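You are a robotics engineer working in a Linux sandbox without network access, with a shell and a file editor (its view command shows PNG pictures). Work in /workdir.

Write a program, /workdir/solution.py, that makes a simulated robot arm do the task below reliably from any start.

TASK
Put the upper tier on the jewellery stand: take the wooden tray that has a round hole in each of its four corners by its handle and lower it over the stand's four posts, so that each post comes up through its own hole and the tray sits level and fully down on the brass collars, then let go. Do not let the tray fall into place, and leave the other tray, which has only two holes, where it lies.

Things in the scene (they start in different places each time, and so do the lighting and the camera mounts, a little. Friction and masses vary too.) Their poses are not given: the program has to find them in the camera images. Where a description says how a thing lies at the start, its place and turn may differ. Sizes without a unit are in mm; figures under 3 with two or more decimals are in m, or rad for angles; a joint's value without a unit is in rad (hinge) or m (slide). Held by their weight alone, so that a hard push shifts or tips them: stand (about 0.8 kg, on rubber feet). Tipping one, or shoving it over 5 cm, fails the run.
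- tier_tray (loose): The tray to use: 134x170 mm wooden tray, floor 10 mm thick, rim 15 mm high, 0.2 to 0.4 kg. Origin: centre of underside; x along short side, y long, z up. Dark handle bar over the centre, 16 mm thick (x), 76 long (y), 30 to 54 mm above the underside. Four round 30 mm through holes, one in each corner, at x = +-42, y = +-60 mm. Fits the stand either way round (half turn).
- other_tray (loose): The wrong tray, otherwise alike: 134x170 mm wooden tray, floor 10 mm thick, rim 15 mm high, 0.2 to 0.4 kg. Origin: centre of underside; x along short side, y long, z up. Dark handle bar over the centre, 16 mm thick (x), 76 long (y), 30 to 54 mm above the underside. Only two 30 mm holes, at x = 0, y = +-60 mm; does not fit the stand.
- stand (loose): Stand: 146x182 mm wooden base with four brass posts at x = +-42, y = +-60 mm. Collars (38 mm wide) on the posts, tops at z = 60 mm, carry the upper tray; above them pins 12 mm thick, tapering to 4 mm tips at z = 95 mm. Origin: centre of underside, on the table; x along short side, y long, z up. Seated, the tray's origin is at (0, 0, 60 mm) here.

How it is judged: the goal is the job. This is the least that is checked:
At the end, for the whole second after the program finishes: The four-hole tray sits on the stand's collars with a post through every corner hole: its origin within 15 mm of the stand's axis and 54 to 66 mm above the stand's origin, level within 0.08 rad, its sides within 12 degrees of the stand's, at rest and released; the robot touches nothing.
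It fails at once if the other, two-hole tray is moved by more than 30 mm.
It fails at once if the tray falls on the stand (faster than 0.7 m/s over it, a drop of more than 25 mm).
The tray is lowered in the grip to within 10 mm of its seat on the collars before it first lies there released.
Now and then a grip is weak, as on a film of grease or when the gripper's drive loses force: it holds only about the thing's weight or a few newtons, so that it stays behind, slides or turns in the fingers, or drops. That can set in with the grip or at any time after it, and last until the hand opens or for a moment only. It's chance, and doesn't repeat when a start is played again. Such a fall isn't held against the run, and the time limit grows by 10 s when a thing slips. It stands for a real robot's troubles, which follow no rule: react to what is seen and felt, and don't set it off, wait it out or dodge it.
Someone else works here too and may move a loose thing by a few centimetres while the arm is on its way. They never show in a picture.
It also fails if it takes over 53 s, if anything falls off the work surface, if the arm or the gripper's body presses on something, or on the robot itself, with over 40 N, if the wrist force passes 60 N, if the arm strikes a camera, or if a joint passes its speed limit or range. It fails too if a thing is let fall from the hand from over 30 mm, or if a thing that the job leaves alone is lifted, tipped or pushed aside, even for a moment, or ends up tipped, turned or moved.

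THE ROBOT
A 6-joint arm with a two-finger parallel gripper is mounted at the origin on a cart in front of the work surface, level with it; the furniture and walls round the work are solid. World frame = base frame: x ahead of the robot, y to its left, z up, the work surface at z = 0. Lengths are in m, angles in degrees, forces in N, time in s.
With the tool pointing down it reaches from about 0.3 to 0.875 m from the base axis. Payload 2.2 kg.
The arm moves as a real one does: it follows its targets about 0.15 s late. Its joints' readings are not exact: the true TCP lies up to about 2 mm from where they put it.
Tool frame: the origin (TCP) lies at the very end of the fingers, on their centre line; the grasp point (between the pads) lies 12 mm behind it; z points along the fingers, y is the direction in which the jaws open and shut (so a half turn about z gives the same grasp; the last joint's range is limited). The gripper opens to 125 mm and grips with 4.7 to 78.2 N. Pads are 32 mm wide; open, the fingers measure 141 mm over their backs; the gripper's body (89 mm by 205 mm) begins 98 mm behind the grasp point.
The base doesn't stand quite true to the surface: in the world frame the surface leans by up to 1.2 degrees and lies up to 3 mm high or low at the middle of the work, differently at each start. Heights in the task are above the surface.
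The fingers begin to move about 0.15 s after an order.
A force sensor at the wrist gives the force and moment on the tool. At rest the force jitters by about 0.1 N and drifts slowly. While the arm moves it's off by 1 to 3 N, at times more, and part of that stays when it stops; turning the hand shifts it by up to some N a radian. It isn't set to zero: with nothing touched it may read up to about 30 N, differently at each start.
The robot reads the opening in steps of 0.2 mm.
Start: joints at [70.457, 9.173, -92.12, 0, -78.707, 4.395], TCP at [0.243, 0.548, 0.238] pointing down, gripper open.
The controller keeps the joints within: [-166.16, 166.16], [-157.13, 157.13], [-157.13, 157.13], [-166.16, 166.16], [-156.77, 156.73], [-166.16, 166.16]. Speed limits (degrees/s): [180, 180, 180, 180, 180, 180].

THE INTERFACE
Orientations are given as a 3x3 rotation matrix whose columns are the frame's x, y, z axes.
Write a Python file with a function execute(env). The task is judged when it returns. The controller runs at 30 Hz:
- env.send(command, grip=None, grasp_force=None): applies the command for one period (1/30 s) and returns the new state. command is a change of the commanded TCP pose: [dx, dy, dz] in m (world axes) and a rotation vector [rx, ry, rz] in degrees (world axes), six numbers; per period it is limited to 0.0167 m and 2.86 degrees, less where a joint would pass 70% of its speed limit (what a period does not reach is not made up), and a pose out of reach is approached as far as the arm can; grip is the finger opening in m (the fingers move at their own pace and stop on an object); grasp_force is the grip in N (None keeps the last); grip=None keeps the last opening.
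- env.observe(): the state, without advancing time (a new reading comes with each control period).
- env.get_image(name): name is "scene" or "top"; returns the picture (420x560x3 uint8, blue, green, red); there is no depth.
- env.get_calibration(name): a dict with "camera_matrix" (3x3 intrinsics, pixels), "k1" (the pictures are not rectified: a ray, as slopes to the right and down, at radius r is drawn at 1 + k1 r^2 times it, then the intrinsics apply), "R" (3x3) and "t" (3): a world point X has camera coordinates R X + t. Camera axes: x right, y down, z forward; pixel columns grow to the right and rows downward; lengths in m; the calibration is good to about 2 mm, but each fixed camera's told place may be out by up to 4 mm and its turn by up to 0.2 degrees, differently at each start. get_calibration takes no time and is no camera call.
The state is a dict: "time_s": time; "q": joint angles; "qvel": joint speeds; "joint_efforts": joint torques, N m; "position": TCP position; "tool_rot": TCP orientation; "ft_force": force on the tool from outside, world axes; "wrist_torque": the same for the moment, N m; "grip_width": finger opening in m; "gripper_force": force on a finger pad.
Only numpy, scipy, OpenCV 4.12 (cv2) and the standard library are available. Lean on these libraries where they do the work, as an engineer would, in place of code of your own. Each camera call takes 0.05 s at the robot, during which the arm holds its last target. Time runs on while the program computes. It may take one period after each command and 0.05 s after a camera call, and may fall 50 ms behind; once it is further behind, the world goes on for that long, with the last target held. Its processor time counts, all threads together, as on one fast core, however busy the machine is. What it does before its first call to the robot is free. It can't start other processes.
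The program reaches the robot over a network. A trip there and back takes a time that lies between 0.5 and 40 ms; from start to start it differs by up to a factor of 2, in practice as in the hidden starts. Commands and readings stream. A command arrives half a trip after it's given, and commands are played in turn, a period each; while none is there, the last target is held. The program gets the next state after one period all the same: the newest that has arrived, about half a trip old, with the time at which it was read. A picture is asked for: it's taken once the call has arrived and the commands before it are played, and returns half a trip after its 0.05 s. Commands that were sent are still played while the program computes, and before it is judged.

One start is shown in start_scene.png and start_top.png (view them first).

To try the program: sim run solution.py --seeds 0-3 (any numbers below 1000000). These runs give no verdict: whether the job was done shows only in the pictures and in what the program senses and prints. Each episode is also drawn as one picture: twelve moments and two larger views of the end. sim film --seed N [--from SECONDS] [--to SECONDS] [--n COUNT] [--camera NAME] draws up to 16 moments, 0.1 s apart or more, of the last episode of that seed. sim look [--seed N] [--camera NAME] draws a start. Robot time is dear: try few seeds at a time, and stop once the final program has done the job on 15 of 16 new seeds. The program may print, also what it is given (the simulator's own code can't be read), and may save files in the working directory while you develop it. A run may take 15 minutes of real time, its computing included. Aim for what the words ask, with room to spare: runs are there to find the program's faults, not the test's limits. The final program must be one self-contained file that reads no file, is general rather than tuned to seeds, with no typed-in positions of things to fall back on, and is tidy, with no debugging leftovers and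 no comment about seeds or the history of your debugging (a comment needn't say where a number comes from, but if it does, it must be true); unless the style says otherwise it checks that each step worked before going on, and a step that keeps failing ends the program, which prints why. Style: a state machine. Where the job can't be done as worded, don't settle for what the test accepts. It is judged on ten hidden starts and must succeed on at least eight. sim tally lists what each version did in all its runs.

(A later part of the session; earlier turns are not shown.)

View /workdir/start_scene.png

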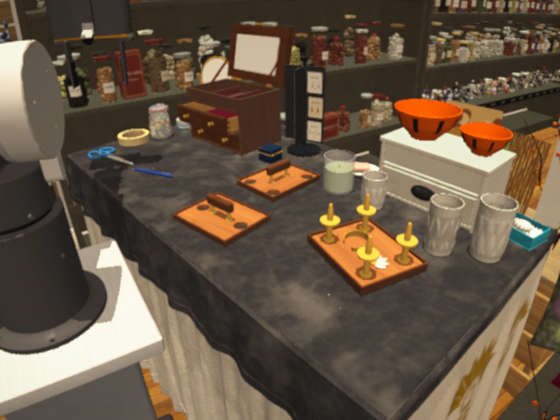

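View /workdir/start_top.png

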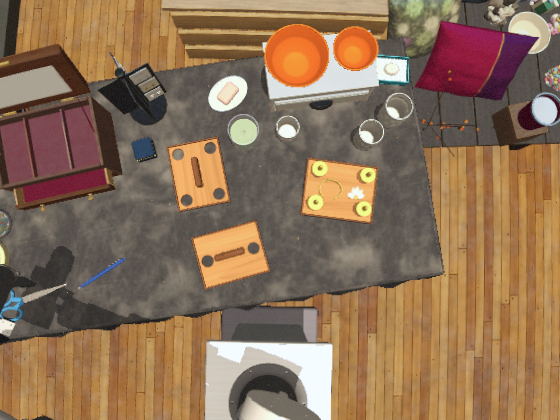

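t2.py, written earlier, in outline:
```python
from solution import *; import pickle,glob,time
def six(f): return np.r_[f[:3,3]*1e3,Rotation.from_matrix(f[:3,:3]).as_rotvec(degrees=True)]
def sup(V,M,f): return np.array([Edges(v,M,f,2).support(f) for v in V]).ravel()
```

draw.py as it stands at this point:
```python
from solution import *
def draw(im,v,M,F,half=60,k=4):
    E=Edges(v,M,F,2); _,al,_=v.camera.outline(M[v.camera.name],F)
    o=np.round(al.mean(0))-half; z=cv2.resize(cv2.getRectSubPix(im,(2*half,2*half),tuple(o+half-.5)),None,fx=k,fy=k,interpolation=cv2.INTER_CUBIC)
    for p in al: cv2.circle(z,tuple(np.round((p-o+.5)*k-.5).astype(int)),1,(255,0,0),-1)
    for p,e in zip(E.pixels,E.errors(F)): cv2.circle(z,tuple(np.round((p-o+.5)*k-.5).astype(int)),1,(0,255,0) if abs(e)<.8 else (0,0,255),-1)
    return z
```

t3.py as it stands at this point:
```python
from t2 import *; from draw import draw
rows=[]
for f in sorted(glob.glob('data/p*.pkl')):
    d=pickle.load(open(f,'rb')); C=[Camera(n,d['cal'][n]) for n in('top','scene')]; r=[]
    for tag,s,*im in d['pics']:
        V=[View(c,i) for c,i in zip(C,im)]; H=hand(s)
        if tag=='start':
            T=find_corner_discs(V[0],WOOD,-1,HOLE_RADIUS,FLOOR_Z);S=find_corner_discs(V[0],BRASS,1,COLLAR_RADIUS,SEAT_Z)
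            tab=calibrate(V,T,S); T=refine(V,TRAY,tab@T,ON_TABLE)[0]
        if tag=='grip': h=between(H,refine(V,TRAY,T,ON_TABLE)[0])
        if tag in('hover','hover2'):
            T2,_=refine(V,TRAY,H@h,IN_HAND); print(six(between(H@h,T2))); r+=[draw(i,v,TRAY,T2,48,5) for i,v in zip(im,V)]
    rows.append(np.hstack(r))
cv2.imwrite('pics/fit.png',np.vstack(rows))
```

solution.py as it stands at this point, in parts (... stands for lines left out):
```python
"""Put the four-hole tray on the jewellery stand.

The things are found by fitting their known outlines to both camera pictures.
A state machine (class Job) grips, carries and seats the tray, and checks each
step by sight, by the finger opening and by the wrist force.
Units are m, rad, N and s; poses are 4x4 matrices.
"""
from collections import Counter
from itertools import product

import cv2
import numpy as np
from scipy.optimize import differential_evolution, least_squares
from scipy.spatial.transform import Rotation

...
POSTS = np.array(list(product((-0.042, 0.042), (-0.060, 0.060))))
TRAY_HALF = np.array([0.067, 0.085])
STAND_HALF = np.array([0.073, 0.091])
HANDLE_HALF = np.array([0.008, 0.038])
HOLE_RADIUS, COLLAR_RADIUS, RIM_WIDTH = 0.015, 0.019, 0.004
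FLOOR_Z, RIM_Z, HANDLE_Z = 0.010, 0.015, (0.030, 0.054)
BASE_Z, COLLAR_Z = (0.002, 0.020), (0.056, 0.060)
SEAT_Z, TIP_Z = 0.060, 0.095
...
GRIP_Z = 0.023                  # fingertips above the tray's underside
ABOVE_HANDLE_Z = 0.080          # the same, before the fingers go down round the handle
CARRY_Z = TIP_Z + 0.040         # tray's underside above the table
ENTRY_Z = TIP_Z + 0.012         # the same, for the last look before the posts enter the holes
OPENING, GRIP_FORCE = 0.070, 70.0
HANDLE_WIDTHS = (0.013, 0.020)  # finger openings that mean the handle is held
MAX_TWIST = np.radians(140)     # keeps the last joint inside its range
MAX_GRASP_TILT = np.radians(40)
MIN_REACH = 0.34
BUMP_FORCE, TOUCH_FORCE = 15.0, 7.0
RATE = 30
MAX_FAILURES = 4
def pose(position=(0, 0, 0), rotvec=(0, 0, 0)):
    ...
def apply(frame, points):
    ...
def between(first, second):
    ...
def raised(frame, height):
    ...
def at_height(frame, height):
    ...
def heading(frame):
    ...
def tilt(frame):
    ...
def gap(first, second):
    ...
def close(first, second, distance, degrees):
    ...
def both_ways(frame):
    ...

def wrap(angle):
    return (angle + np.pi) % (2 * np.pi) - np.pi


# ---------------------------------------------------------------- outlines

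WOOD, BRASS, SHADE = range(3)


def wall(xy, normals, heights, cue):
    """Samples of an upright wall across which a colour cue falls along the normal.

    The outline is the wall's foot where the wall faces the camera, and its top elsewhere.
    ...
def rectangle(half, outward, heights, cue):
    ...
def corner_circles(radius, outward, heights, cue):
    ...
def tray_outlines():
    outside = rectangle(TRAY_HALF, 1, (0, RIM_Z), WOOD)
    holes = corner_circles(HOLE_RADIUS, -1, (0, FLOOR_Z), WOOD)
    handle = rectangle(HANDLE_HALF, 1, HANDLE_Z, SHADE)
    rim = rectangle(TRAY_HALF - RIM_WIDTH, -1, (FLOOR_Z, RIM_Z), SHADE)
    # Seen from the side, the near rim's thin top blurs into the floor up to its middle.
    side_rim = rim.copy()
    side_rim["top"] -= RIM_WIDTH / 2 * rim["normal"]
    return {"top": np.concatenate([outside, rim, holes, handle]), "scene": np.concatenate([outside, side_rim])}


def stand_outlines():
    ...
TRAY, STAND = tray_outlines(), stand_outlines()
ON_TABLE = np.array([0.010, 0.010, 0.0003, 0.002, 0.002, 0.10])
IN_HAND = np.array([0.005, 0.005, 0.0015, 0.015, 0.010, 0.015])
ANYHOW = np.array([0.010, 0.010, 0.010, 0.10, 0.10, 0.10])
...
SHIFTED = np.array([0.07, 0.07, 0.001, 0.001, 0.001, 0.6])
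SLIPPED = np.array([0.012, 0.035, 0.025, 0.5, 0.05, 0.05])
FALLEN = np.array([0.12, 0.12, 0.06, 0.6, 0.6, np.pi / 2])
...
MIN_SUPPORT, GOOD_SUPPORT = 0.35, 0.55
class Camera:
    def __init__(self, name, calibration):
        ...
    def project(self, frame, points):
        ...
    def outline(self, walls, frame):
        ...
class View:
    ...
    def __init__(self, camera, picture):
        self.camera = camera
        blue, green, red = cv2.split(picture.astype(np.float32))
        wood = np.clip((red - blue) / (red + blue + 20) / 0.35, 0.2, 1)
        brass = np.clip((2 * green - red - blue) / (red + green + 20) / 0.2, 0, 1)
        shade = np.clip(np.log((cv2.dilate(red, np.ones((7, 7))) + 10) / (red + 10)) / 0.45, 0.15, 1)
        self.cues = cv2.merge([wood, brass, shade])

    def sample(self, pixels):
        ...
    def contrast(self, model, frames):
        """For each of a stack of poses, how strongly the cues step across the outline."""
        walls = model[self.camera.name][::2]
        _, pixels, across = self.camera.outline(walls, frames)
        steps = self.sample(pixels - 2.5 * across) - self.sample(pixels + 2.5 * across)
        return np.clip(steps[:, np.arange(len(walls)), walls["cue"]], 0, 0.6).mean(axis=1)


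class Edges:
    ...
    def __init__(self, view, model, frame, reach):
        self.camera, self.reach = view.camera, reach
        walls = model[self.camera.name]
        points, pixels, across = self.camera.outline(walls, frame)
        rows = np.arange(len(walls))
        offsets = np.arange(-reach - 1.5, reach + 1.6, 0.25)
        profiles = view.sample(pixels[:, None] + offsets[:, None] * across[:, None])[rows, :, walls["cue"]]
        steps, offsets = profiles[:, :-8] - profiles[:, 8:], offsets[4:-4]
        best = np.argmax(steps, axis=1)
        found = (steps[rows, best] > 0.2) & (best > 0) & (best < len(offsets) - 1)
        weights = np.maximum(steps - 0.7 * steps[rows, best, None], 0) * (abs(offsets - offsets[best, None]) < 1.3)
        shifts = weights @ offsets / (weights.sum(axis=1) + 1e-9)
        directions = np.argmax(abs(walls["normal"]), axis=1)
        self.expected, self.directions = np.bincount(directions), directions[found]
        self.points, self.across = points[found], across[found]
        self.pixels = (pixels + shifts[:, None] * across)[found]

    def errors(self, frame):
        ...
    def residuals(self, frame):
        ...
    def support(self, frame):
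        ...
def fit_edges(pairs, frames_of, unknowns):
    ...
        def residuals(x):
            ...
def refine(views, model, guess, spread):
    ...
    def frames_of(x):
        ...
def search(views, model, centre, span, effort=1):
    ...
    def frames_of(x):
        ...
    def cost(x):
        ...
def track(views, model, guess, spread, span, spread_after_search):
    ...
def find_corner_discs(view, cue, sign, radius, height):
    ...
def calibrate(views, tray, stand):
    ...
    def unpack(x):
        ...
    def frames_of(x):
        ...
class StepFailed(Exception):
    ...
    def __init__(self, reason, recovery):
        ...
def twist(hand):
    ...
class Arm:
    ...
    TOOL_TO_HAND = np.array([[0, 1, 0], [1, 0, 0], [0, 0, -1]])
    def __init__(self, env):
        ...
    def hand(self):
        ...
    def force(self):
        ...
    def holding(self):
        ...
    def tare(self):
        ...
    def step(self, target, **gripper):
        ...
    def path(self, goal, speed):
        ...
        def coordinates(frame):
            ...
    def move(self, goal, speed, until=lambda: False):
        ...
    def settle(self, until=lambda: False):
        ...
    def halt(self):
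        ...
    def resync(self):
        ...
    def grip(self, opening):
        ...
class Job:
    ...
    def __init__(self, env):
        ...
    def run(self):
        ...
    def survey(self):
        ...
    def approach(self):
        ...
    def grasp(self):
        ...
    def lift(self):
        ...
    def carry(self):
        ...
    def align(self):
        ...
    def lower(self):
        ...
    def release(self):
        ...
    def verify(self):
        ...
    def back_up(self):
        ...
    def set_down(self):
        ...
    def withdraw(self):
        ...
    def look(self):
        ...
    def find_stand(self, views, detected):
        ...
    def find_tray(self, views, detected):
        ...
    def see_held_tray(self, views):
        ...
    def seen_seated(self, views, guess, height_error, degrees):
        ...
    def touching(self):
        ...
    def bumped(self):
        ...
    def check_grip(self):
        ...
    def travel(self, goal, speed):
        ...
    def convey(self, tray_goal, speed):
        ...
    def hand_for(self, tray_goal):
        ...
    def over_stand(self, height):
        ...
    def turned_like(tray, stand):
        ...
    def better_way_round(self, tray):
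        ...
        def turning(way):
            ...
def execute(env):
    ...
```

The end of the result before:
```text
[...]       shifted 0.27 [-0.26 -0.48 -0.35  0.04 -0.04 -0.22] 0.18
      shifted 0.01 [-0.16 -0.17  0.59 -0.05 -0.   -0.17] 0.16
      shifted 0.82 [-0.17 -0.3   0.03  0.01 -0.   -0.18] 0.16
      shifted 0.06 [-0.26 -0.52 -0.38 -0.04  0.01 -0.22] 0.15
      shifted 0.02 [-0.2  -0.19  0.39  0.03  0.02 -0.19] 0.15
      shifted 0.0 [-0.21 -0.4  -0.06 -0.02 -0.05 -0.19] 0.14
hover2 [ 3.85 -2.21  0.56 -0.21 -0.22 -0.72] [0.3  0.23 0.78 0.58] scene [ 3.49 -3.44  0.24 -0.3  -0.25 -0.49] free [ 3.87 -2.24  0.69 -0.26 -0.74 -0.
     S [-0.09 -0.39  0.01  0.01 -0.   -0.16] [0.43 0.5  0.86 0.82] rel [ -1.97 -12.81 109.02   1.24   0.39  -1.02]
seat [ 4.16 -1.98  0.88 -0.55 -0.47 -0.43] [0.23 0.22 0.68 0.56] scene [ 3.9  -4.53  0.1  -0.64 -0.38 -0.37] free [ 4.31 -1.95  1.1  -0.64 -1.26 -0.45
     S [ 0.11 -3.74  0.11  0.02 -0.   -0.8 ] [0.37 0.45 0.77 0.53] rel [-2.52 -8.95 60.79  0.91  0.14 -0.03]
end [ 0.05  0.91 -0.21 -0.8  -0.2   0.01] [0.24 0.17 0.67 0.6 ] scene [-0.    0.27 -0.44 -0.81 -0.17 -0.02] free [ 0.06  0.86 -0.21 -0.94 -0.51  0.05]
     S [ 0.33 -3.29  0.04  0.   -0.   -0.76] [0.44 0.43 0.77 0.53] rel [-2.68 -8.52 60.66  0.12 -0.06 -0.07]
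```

```bash
cd /workdir; bash mk.sh ""; sim run dev.py --seeds 0-3
```

```text
seed 0: stopped at 53.00 s: out of time (53.0 s, 2.93 s of it while the program computed)
  peaks (forces smoothed over 0.04 s; joint_speed as a share of its limit): {'wrist_N': 21.03, 'joint_speed': 0.48}
  printed:
      0.2 survey S1.00 T0.98 T [465.9, -95.5, -0.1, 0.8, 0.2, 14.3] S [444.0, 164.0, 3.7, 0.6, -1.0, 162.8]
      5.0 approach T0.77 
      7.1 grasp T0.76 in_hand [-1.6, 0.0, -22.2, -0.0, 0.1, -0.0]
      8.5 lift T0.53 T0.56 in_hand [-1.7, -0.6, -22.0, 0.1, -0.5, 0.3]
      10.4 carry  
      14.5 align S0.82 T0.39 T0.47 S0.82 T0.61 T0.37 S0.82 T0.58 S0.82 T0.55 T0.42 S0.82 T0.48 T0.47 in_hand [-1.4, 18.4, -15.0, 1.1, -1.2, 0.3]
    14.5 s, align: the tray does not line up with the stand
      20.1 set_down  
      20.3 approach T0.24 T0.77 
    20.3 s, approach: the tray has moved
      21.1 approach T0.76 
      23.2 grasp T0.73 in_hand [-1.9, 0.3, -22.3, -0.0, -0.0, 0.0]
      24.6 lift T0.55 in_hand [-2.4, 0.3, -21.9, 0.1, -0.4, 0.0]
      26.1 carry  
      30.9 align S0.82 T0.42 T0.48 S0.82 T0.53 T0.42 S0.82 T0.34 T0.42 S0.82 T0.15 T0.50 S0.82 T0.63 in_hand [-2.4, -0.2, -20.2, 0.3, -0.3, -0.3]
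    30.9 s, align: the tray does not line up with the stand
      36.6 set_down  
      37.2 approach T0.76 
      39.2 grasp T0.73 in_hand [-1.3, 0.2, -23.7, 0.0, -0.1, -0.0]
      40.7 lift T0.51 T0.53 in_hand [-1.8, 0.1, -23.3, 0.1, -0.4, 0.1]
      42.3 carry  
      46.9 align S0.82 T0.65 S0.82 T0.52 T0.53 S0.82 T0.39 T0.45 S0.82 T0.15 T0.58 S0.82 T0.60 in_hand [-2.3, -0.6, -22.0, 0.3, -0.3, -0.3]
    46.9 s, align: the tray does not line up with the stand
      52.6 set_down  
      52.7 approach T0.78 
      53.0 grasp  in_hand [-2.3, -0.6, -22.0, 0.3, -0.3, -0.3]
    /workdir/data/r1799216982710.pkl
seed 1: ran (18.97 s, 0.53 s of it while the program computed)
  peaks (forces smoothed over 0.04 s; joint_speed as a share of its limit): {'wrist_N': 10.2, 'joint_speed': 0.4}
  printed:
      0.2 survey S1.00 T0.99 T [426.4, -317.3, -2.5, 0.9, 0.5, 96.6] S [408.4, 200.5, 0.1, 0.3, 0.9, 1.4]
      5.2 approach T0.82 
      7.2 grasp T0.84 in_hand [-3.0, 0.9, -22.2, 0.0, -0.3, 0.0]
      8.7 lift T0.72 in_hand [-2.9, 0.9, -21.7, -0.0, -0.0, 0.2]
      11.2 carry  
      12.5 align S0.84 T0.52 T0.37 S0.84 T0.60 in_hand [0.8, 2.2, -19.0, -0.2, 0.2, -0.3]
      15.7 lower T0.40 seat [-1.5, -10.2, 62.3, 0.3, 0.4, 0.2] F [-1.4 -0.3  9.5] Fxy max 2.6
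      17.5 release  
      17.6 verify T0.40 seat [-1.5, -10.2, 62.2, 0.3, 0.4, 0.2] F [-0.   0.2 -0.2]
    Done: the tray is seated on the stand.
    /workdir/data/r1799216926899.pkl
seed 2: ran (16.66 s, 0.4 s of it while the program computed)
  peaks (forces smoothed over 0.04 s; joint_speed as a share of its limit): {'wrist_N': 10.52, 'joint_speed': 0.5}; upsets: ['tier_tray was moved 19 mm at 2.4 s']
  printed:
      0.2 survey S1.00 T0.98 T [394.6, 251.0, 1.8, 0.1, -1.2, 129.7] S [539.8, 35.9, -0.7, -0.3, -1.4, 167.9]
      3.3 approach T0.78 T0.77 
    3.3 s, approach: the tray has moved
      4.3 approach T0.74 
      6.3 grasp T0.79 in_hand [-1.6, -0.6, -22.7, -0.1, -0.2, 0.2]
      7.8 lift T0.61 in_hand [-1.6, -0.4, -22.7, -0.3, -0.4, -0.0]
      9.3 carry  
      10.2 align S0.68 T0.66 S0.68 T0.66 in_hand [-0.1, -0.7, -23.0, -0.1, 0.3, 0.4]
      13.5 lower T0.58 seat [-1.0, -4.5, 61.9, -0.3, 0.4, 0.1] F [-2.7  0.8 13.1] Fxy max 3.3
      15.2 release  
      15.4 verify T0.58 seat [0.2, -0.6, 60.2, 0.0, 0.1, -0.2] F [-0.3  0.3  0.1]
    Done: the tray is seated on the stand.
    /workdir/data/r1799216927521.pkl
seed 3: stopped at 53.00 s: out of time (53.0 s, 1.8 s of it while the program computed)
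  peaks (forces smoothed over 0.04 s; joint_speed as a share of its limit): {'wrist_N': 17.13, 'joint_speed': 0.62}; upsets: ['tier_tray was moved 25 mm at 2.4 s']
  printed:
      0.2 survey S1.00 T0.95 T [436.8, -205.1, -3.4, -0.4, -0.8, 86.2] S [519.3, 224.3, 0.0, 0.3, -0.8, 0.7]
      4.8 approach T0.12 T0.69 
    4.8 s, approach: the tray has moved
      5.9 approach T0.67 
      7.9 grasp T0.67 in_hand [-0.1, 0.7, -21.4, 0.2, -0.3, -0.0]
      9.3 lift T0.44 T0.45 in_hand [-1.4, -0.5, -21.6, 0.4, 0.2, 0.9]
      11.8 carry  
      11.9 align S0.79 T0.26 T0.28 in_hand [-1.4, -0.5, -21.6, 0.4, 0.2, 0.9]
    11.9 s, align: the tray is not seen in the hand
      19.1 set_down  
      19.6 approach T0.65 
      21.6 grasp T0.65 in_hand [-0.4, -0.6, -24.0, -0.1, 0.0, 0.1]
      23.1 lift T0.42 T0.42 in_hand [-1.7, -1.7, -24.2, 0.2, 0.3, 0.9]
      25.4 carry  
      25.6 align S0.82 T0.29 T0.32 in_hand [-1.7, -1.7, -24.2, 0.2, 0.3, 0.9]
    25.6 s, align: the tray is not seen in the hand
      32.6 set_down  
      33.2 approach T0.63 
      35.2 grasp T0.64 in_hand [-0.2, -0.7, -24.0, -0.1, -0.0, -0.0]
      36.7 lift T0.42 T0.42 in_hand [-1.4, -1.7, -24.1, 0.1, 0.2, 0.7]
      39.1 carry  
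      39.2 align S0.85 T0.27 T0.32 in_hand [-1.4, -1.7, -24.1, 0.1, 0.2, 0.7]
    39.2 s, align: the tray is not seen in the hand
      46.4 set_down  
      46.9 approach T0.67 
      48.9 grasp T0.68 in_hand [-0.3, -0.7, -23.9, -0.1, 0.0, 0.0]
      50.4 lift T0.42 T0.44 in_hand [-1.5, -1.6, -24.1, 0.2, 0.3, 0.8]
      52.8 carry  
      52.9 align S0.85 T0.37 T0.32 in_hand [0.2, 1.0, -25.3, 0.6, 0.4, 0.2]
    /workdir/data/r1799216969787.pkl
seed 0 drawn, picture: /workdir/pics/film_12_0.png
seed 1 drawn, picture: /workdir/pics/film_12_1.png
seed 2 drawn, picture: /workdir/pics/film_12_2.png
seed 3 drawn, picture: /workdir/pics/film_12_3.png
4 run
```

```bash
cd /workdir; cat > show.py <<'E'
from t2 import *; from draw import draw; import sys
def load(f):
    d=pickle.load(open(f,'rb')); C=[Camera(n,d['cal'][n]) for n in('top','scene')]
    for c,(n,m) in zip(C,d['cams']): c.from_world=m
    return d,C
if __name__=='__main__':
  rows=[]
  for a in sys.argv[1:]:
    f,sel=a.split(':'); d,C=load(glob.glob(f'data/r*{f}.pkl')[0]); T=[x for x in d['fits'] if x[1]]
    for k in map(int,sel.split(',')):
        n,_,g,(F,s)=T[k]; P=d['pics'][n-2:n]; V=[View(c,p[3]) for c,p in zip(C,P)]
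        print(f,k,P[0][0],six(between(g,F)),sup(V,TRAY,F))
        rows.append(np.hstack([draw(p[3],v,TRAY,F,48,5) for p,v in zip(P,V)]))
  if len(rows)%2: rows.append(rows[0]*0)
  cv2.imwrite('pics/fit.png',np.vstack([np.hstack(rows[i:i+2]) for i in range(0,len(rows),2)]))
E
python3 show.py 82710:3,5,6,7 69787:5,7 26899:4,7
```

View /workdir/pics/fit.png

```text
Traceback (most recent call last):
  File "/workdir/show.py", line 9, in <module>
    f,sel=a.split(':'); d,C=load(glob.glob(f'data/r*{f}.pkl')[0]); T=[x for x in d['fits'] if x[1]]
                                 ~~~~~~~~~~~~~~~~~~~~~~~~~~~~^^^
IndexError: list index out of range
```

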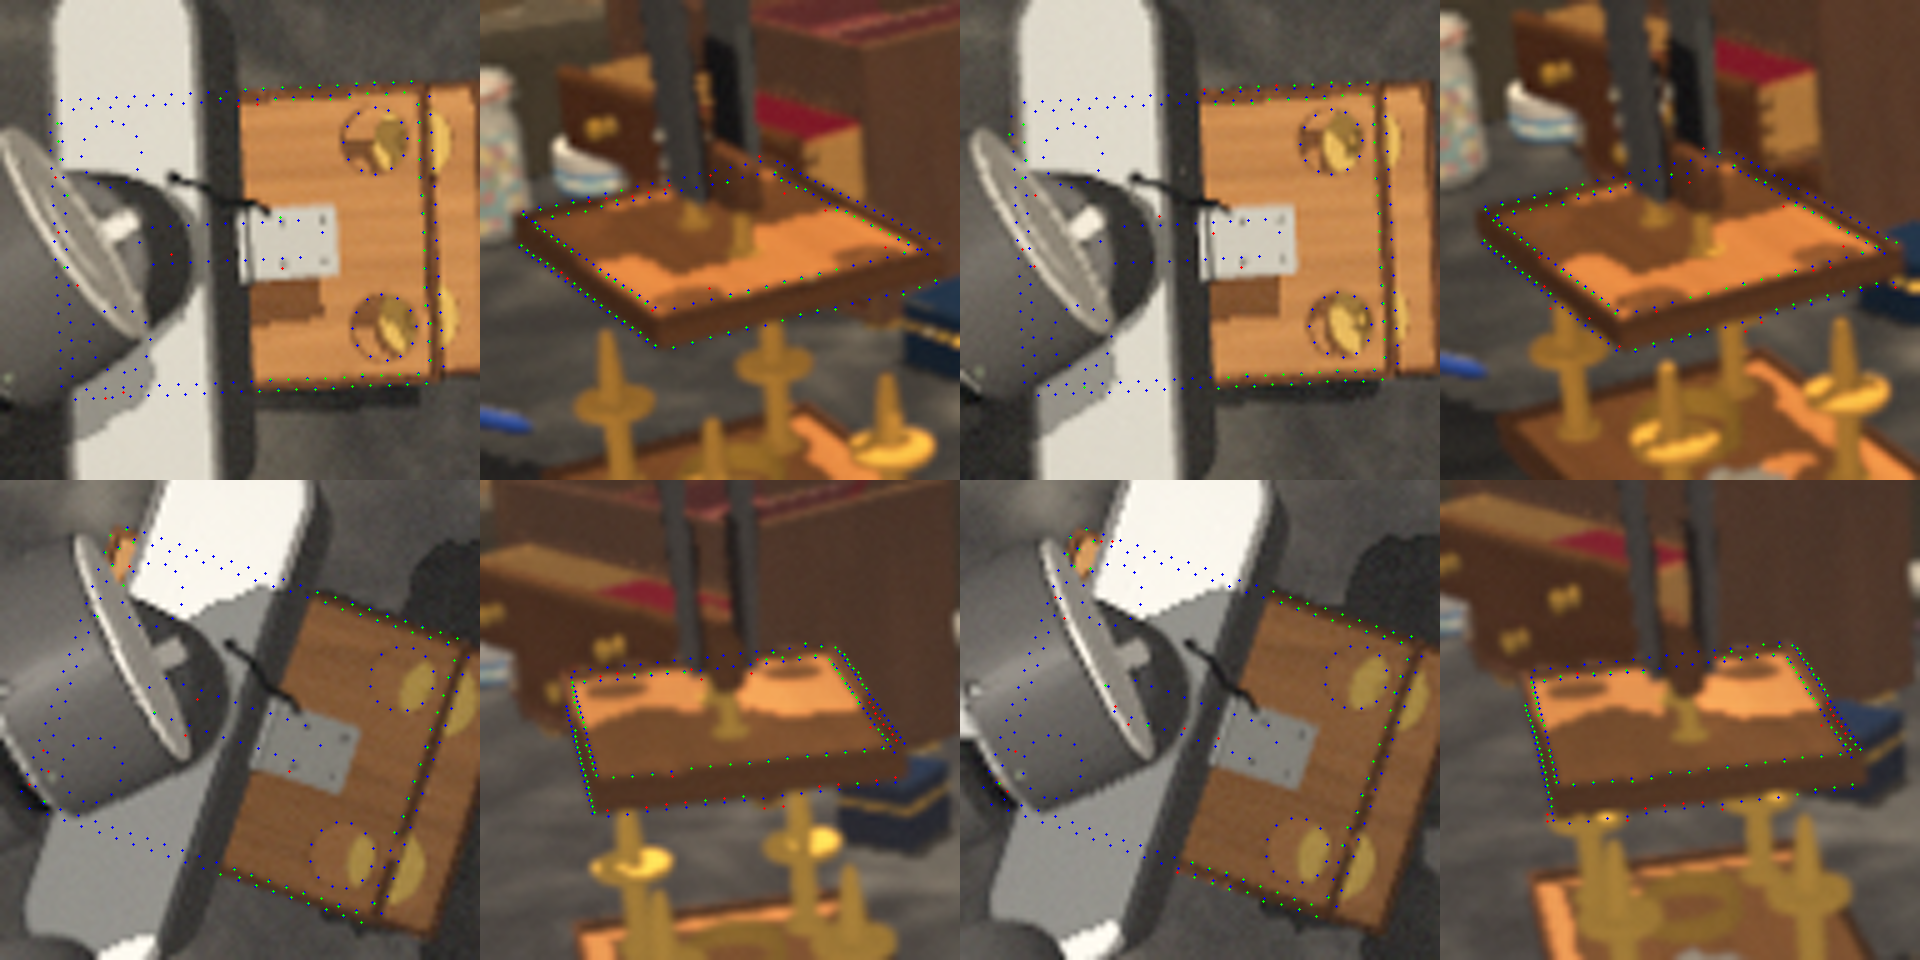

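```bash
cd /workdir; ls -la data
```

```text
total 71692
drwxr-xr-x 2 agent agent     4096 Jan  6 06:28 .
drwxr-xr-x 4 agent agent     4096 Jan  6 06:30 ..
-rw-r--r-- 1 agent agent  2824029 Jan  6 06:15 c1799216114801.pkl
-rw-r--r-- 1 agent agent  2824029 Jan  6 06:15 c1799216115580.pkl
-rw-r--r-- 1 agent agent  2824029 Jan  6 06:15 c1799216115601.pkl
-rw-r--r-- 1 agent agent  2824029 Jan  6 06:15 c1799216115675.pkl
-rw-r--r-- 1 agent agent  2824029 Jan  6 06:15 c1799216125647.pkl
-rw-r--r-- 1 agent agent  2824029 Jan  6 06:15 c1799216125925.pkl
-rw-r--r-- 1 agent agent 15959547 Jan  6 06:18 p1799216309265.pkl
-rw-r--r-- 1 agent agent 15955905 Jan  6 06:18 p1799216311754.pkl
-rw-r--r-- 1 agent agent 11574464 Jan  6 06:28 r1799216926899.pkl
-rw-r--r-- 1 agent agent 12948686 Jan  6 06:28 r1799216927521.pkl
```

```bash
cd /workdir; python3 - <<'E'
s=open('harness.txt').read()
s=s.replace("        s.n+=1\n","        s.n+=1\n        if s.log and s.log[-1][1]['time_s']>_STOP: raise KeyError('dev stop')\n").replace("_DROP=@DROP@","_DROP=@DROP@; _STOP=@STOP@").replace("    try: job.run()\n","    try: job.run()\n    except KeyError as e: print(e)\n")
open('harness.txt','w').write(s)
E
cat > mk.sh <<'E'
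python3 - "$1" "$2" <<'P'
import sys
open('dev.py','w').write(open('solution.py').read()+open('harness.txt').read().replace('@DROP@',sys.argv[1] or 'None').replace('@STOP@',sys.argv[2] or '52'))
P
E
bash mk.sh "" 14; sim run dev.py --seeds 0,3
```

```text
seed 0: ran (15.32 s, 1.28 s of it while the program computed)
  peaks (forces smoothed over 0.04 s; joint_speed as a share of its limit): {'wrist_N': 3.81, 'joint_speed': 0.47}
  printed:
      0.2 survey S1.00 T0.98 T [465.9, -95.5, -0.1, 0.8, 0.2, 14.3] S [444.0, 164.0, 3.7, 0.6, -1.0, 162.8]
      5.0 approach T0.77 
      7.1 grasp T0.76 in_hand [-1.6, 0.0, -22.2, -0.0, 0.1, -0.0]
      8.5 lift T0.53 T0.56 in_hand [-1.7, -0.6, -22.0, 0.1, -0.5, 0.3]
      10.4 carry  
      14.0 align S0.82 T0.41 T0.47 S0.82 T0.61 T0.40 S0.82 T0.56 S0.82 T0.47 T0.44 S0.82 T0.47 T0.45 in_hand [-1.4, 18.7, -15.0, 1.0, -1.3, 0.3]
    'dev stop'
    /workdir/data/r1799217048906.pkl
seed 3: ran (15.33 s, 0.77 s of it while the program computed)
  peaks (forces smoothed over 0.04 s; joint_speed as a share of its limit): {'wrist_N': 4.74, 'joint_speed': 0.62}; upsets: ['tier_tray was moved 25 mm at 2.4 s']
  printed:
      0.2 survey S1.00 T0.95 T [436.8, -205.1, -3.4, -0.4, -0.8, 86.2] S [519.3, 224.3, 0.0, 0.3, -0.8, 0.7]
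      4.8 approach T0.12 T0.69 
    4.8 s, approach: the tray has moved
      5.8 approach T0.67 
      7.8 grasp T0.69 in_hand [-0.1, 0.7, -21.5, 0.2, -0.2, -0.0]
      9.3 lift T0.41 T0.44 in_hand [-1.3, -0.4, -21.5, 0.4, 0.1, 0.9]
      11.7 carry  
      11.8 align S0.82 T0.32 T0.27 in_hand [-1.3, -0.4, -21.5, 0.4, 0.1, 0.9]
    11.8 s, align: the tray is not seen in the hand
      14.0 set_down  
    'dev stop'
    /workdir/data/r1799217046985.pkl
seed 0 drawn, picture: /workdir/pics/film_14_0.png
seed 3 drawn, picture: /workdir/pics/film_14_3.png
2 run
```

```bash
cd /workdir; python3 show.py 48906:3,5,6,7 46985:5,7 26899:4,7
```

View /workdir/pics/fit.png

```text
48906 3 lift [-0.08 -0.61  0.24  0.12 -0.53  0.27] [0.08 0.16 0.53 0.81]
48906 5 align [-0.04 11.51  3.75  0.51 -0.28 -0.21] [0.34 0.41 0.68 0.4 ]
48906 6 align [-0.07 -1.02  0.64 -1.88 -1.88 -0.42] [0.35 0.4  0.67 0.45]
48906 7 align [ -0.83 -11.68  -2.62  -0.45   0.33  -0.2 ] [0.38 0.23 0.73 0.61]
46985 5 lift [-1.18 -1.08 -0.02  0.22  0.35  0.98] [0.19 0.15 0.41 0.63]
46985 7 align [ 1.94  2.1  -0.97  0.31  0.01 -0.54] [0.28 0.22 0.5  0.32]
26899 4 align [ 3.5   0.89  2.66 -0.22  0.26 -0.33] [0.28 0.23 0.63 0.52]
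26899 7 lower [-1.43 -9.98  1.89  0.37  0.34  0.16] [0.23 0.4  0.62 0.24]
```

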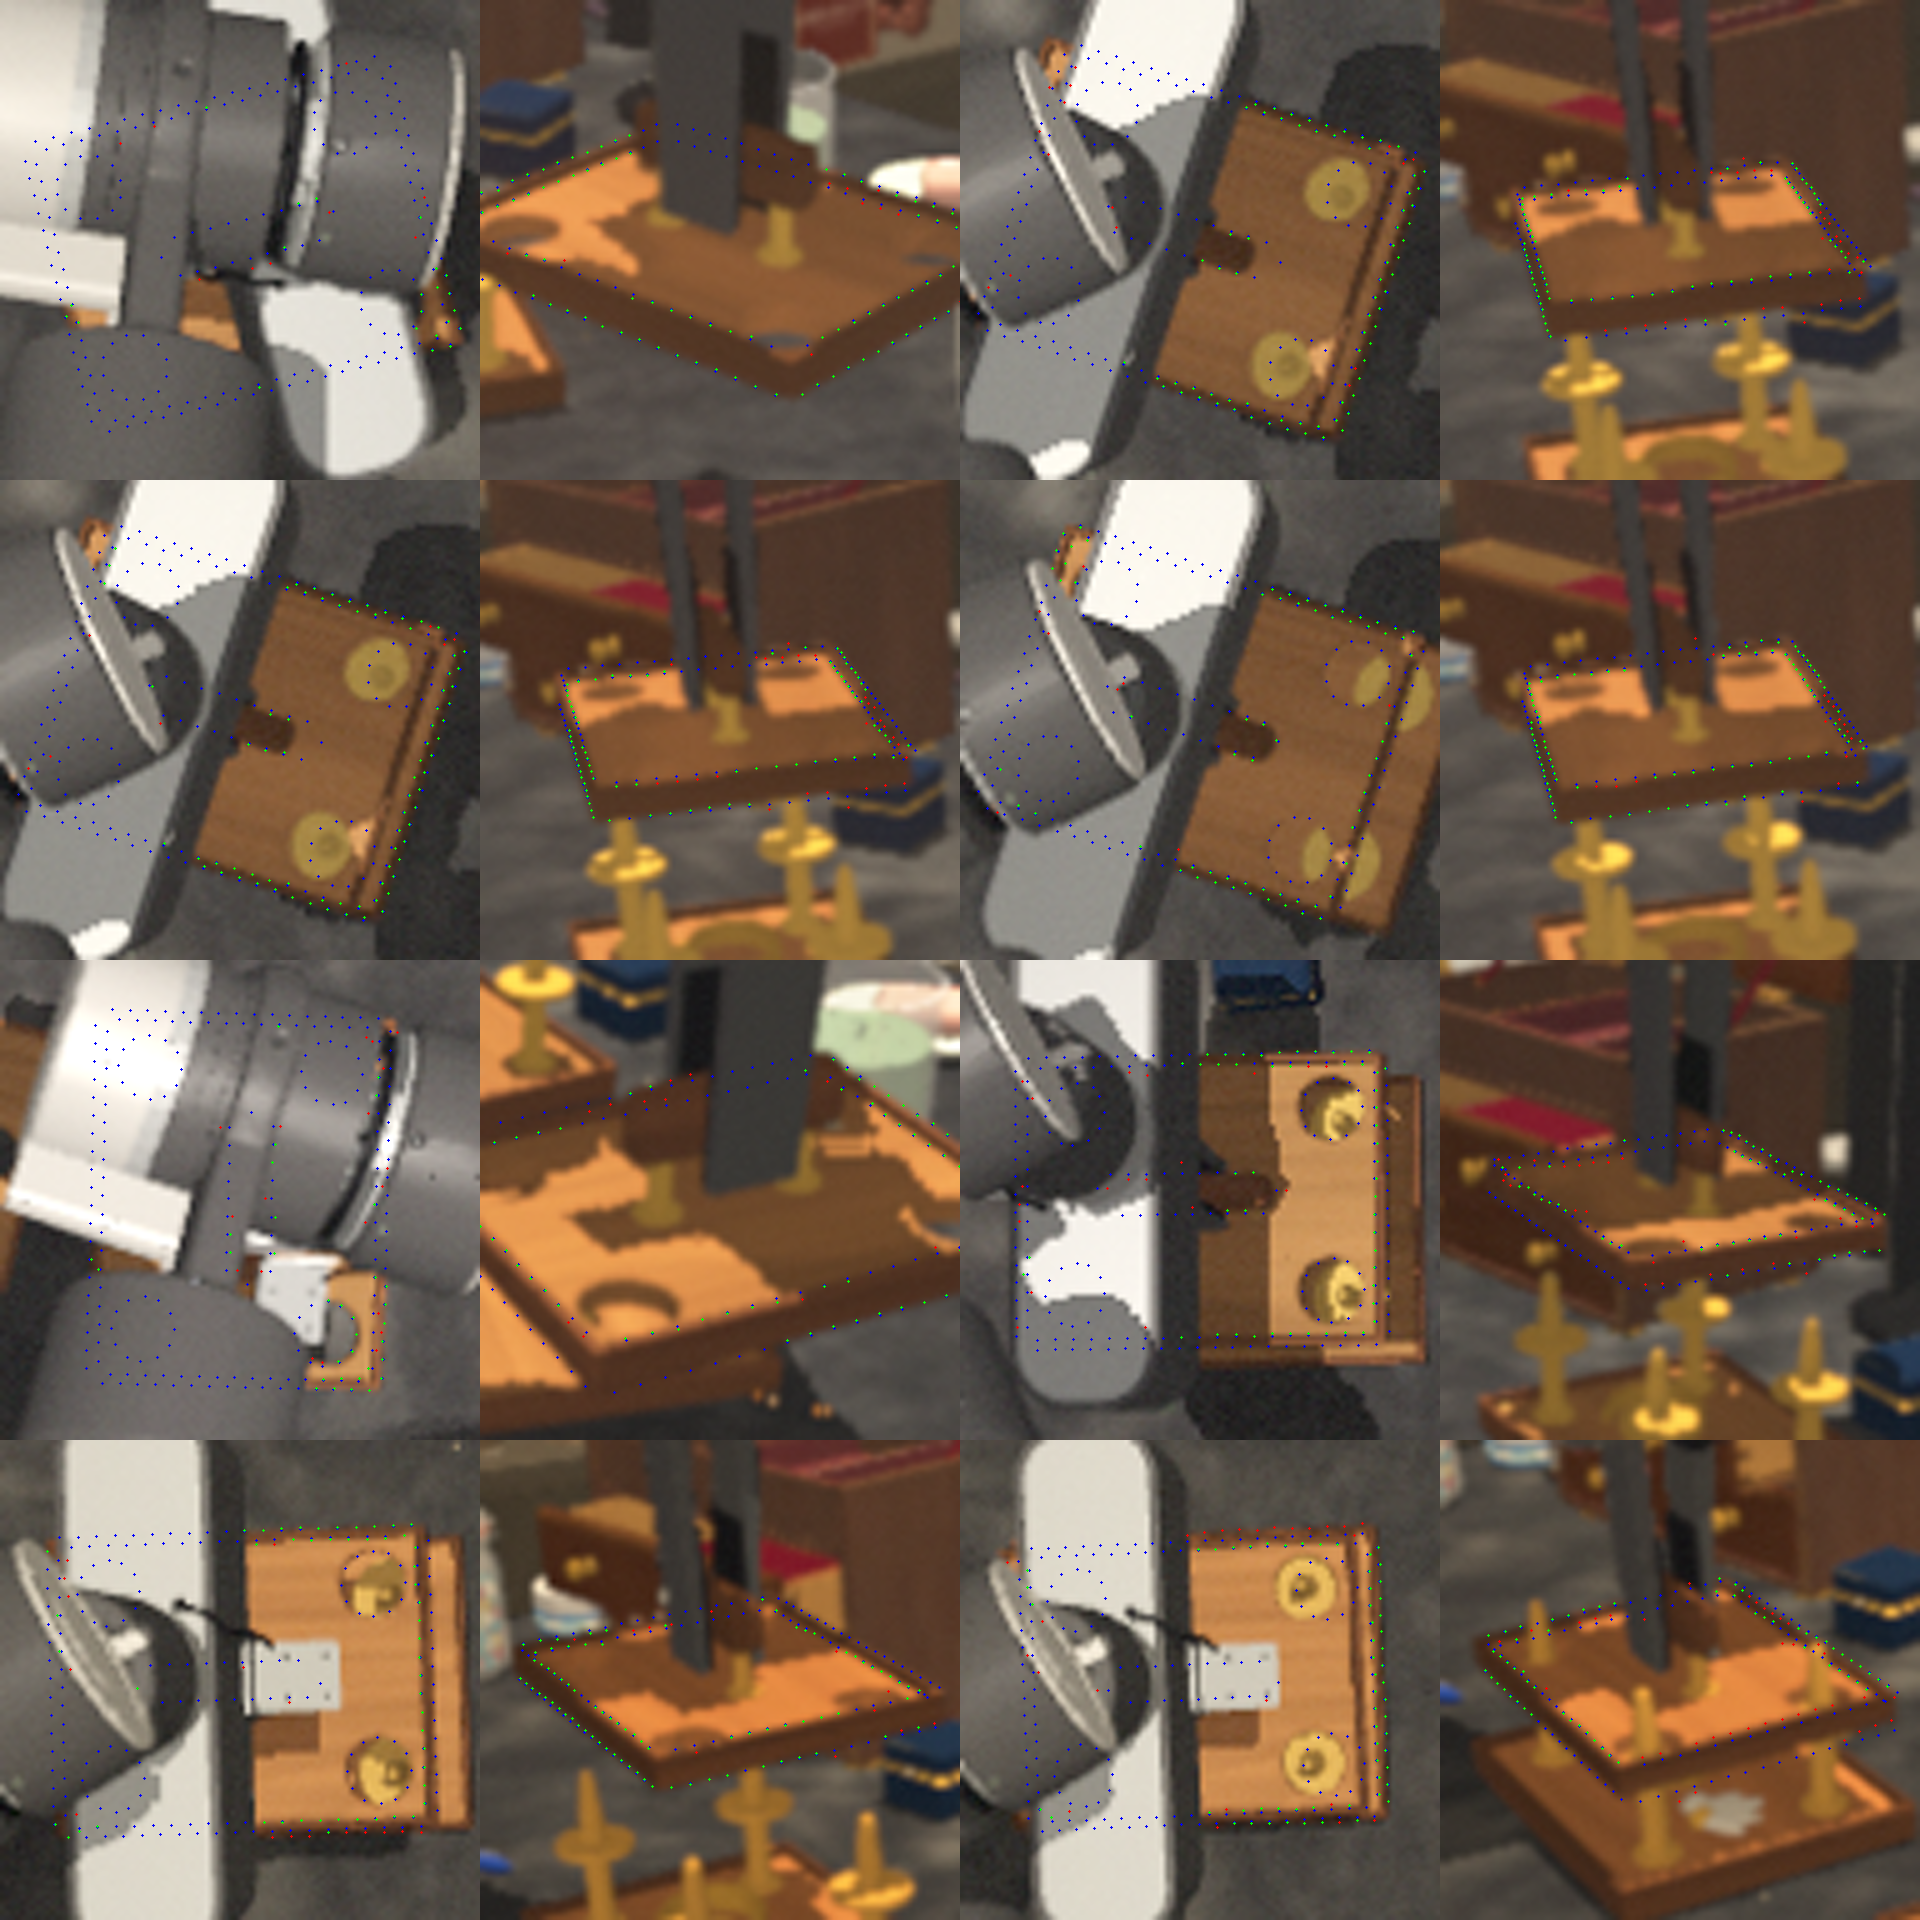

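```bash
cd /workdir; python3 - <<'E'
s=open('solution.py').read()
def rep(a,b):
    global s
    assert s.count(a)==1,a
    s=s.replace(a,b)
rep("from collections import Counter\n","from collections import Counter, namedtuple\n")
rep("WOOD, BRASS, SHADE = range(3)","WOOD, BRASS, SHADE, DARK = range(4)")
rep('''    # Seen from the side, the near rim's thin top blurs into the floor up to its middle.
    side_rim = rim.copy()
    side_rim["top"] -= RIM_WIDTH / 2 * rim["normal"]
''','''    # Seen from the side, the near rim's thin top blurs into the floor, so its outer edge shows.
    side_rim = rectangle(TRAY_HALF - RIM_WIDTH, -1, (FLOOR_Z, RIM_Z), DARK)
    side_rim["top"] -= RIM_WIDTH * side_rim["normal"]
''')
rep('''        self.cues = cv2.merge([wood, brass, shade])
''','''        dark = -1.5 * np.log(red + 10)
        self.cues = cv2.merge([wood, brass, shade, dark])
        self.ignored = np.zeros(red.shape, np.uint8)

    def ignore_stand(self, stand):
        """Disregard edges on the rim of the stand's base from now on: they look like the tray's."""
        corners = np.array([(1, 1), (1, -1), (-1, -1), (-1, 1)]) * (STAND_HALF - RIM_WIDTH / 2)
        pixels = self.camera.project(stand, np.c_[corners, np.full(4, BASE_Z[1])])
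        cv2.polylines(self.ignored, [np.round(pixels * 16).astype(np.int32)], True, 1, thickness=3, shift=4)

    def usable(self, pixels):
        return cv2.remap(self.ignored, pixels[None].astype(np.float32), None, cv2.INTER_NEAREST)[0] == 0
''')
rep('''        steps = self.sample(pixels - 2.5 * across) - self.sample(pixels + 2.5 * across)
        return np.clip(steps[:, np.arange(len(walls)), walls["cue"]], 0, 0.6).mean(axis=1)
''','''        steps = self.sample(pixels - 2 * across) - self.sample(pixels + 2 * across)
        steps = steps[:, np.arange(len(walls)), walls["cue"]]
        return np.mean(np.clip(steps, 0, 0.5) * self.usable(pixels), axis=1)
''')
rep("pixels[None].astype(np.float32), None, cv2.INTER_NEAREST)[0] == 0","pixels.astype(np.float32), None, cv2.INTER_NEAREST) == 0")
rep('''        directions = np''','''        pixels = pixels + shifts[:, None] * across
        found &= view.usable(pixels[None])[0]
        directions = np''')
rep('''        self.points, self.across = points[found], across[found]
        self.pixels = (pixels + shifts[:, None] * across)[found]
''','''        self.points, self.pixels, self.across = points[found], pixels[found], across[found]
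''')
open('solution.py','w').write(s)
E
cat > t5.py <<'E'
from show import *
import solution as S_
for f in sorted(glob.glob('data/r*.pkl')):
    d,C=load(f); print(f); stand=None; h=None; seen=set()
    for n,isT,g,(F,*_) in d['fits']:
        if not isT: stand=F; continue
        if n in seen: continue
        seen.add(n); P=d['pics'][n-2:n]; V=[View(c,p[3]) for c,p in zip(C,P)]; H=hand(P[1][2]); st=P[0][0]
        if st=='grasp': h=between(H,refine(V,TRAY,g,IN_HAND)[0]); off=H[:3,0]*h[0,3]; h[0,3]=0
        if st in('lift','align','lower'):
            for v in V: v.ignore_stand(stand)
            g=pose(off)@H@h; F,s=refine(V,TRAY,g,IN_HAND*[.6,.6,1,.6,.6,.6]); F2,s2=refine(V,TRAY,search(V,TRAY,g,SLIPPED),np.array([.003,.01,.01,.1,.006,.01]))
            print(' ',st,six(between(g,F)),sup(V,TRAY,F),'| search',six(between(g,F2)),sup(V,TRAY,F2))
E
python3 t5.py
```

```text
data/r1799216926899.pkl
  lift [-0.08 -0.3   0.64 -0.11  0.05  0.11] [0.33 0.23 0.63 0.81] | search [-0.3   0.02  0.32 -0.09  0.68  0.44] [0.32 0.23 0.55 0.79]
  align [ 1.55 -1.87  2.74  0.01  0.1  -0.16] [0.12 0.22 0.69 0.6 ] | search [ 0.96 -2.03  3.39  0.35  0.55  0.42] [0.11 0.22 0.68 0.6 ]
  align [ 1.99 -1.29  2.5   0.15  0.02 -0.21] [0.02 0.19 0.67 0.61] | search [ 2.09 -1.39  2.65 -0.   -0.08 -1.04] [0.01 0.2  0.68 0.61]
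  lower [ 1.71 -1.24  2.17  0.    0.23 -0.13] [0.03 0.17 0.72 0.55] | search [ 1.49 -1.77  2.6  -0.12  0.42 -0.56] [0.07 0.17 0.69 0.55]
data/r1799216927521.pkl
  lift [ 0.02  0.22  0.04 -0.11 -0.02 -0.12] [0.46 0.61 0.67 0.63] | search [ 0.1   0.17  0.04 -0.12 -0.56 -0.15] [0.47 0.61 0.74 0.63]
  align [ 1.   -0.47 -0.02 -0.06  0.14  0.07] [0.2  0.19 0.83 0.68] | search [ 1.73 -0.36 -0.37 -0.24  0.53 -0.71] [0.22 0.17 0.88 0.63]
  align [ 1.1   0.01 -0.49 -0.09  0.2   0.09] [0.22 0.14 0.81 0.6 ] | search [ 1.19 -0.06 -0.46 -0.24  0.98  0.03] [0.23 0.14 0.77 0.63]
  lower [ 1.06 -0.06 -0.31 -0.19  0.22 -0.03] [0.07 0.14 0.64 0.52] | search [ 1.58 -0.05 -0.63 -0.5   0.78 -0.72] [0.06 0.12 0.69 0.52]
data/r1799217046985.pkl
  lift [-0.77 -0.91  0.13  0.13  0.1   0.4 ] [0.22 0.14 0.44 0.69] | search [-0.78 -1.    0.18  0.15  0.1   0.62] [0.23 0.12 0.45 0.68]
  align [ 0.25  0.89 -0.99 -0.21  0.22 -0.08] [0.27 0.19 0.51 0.37] | search [ 0.92 -0.57 -1.34 -0.57  1.92  2.15] [0.23 0.12 0.47 0.32]
data/r1799217048906.pkl
  lift [-0.21 -0.52  0.66  0.27 -0.21  0.17] [0.07 0.16 0.53 0.79] | search [ 2.13 -0.86  0.63  0.25 -1.33  1.58] [0.07 0.16 0.53 0.82]
  align [-1.15  0.16  2.15  0.16 -0.04  0.03] [0.07 0.23 0.69 0.61] | search [-1.24  0.22  1.97  0.32  0.86 -0.02] [0.07 0.23 0.69 0.61]
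  align [-1.27 -0.01  2.07  0.29 -0.11 -0.07] [0.1  0.23 0.69 0.63] | search [-1.64  0.16  1.32  0.81  1.6   0.15] [0.08 0.22 0.65 0.5 ]
  align [-1.23 -0.33  2.15  0.16 -0.09 -0.12] [0.06 0.23 0.68 0.61] | search [-1.53 -0.26  1.37  0.62  1.82 -0.26] [0.05 0.22 0.67 0.48]
  align [-1.11  0.06  1.92  0.23 -0.04  0.06] [0.06 0.19 0.69 0.63] | search [-1.2   0.36  2.39  0.26 -0.93  0.35] [0.03 0.19 0.74 0.58]
  align [-0.91  0.8   2.22  0.27 -0.    0.01] [0.07 0.25 0.68 0.63] | search [-0.88  0.79  2.23  0.46 -0.86 -0.57] [0.07 0.25 0.68 0.63]
```

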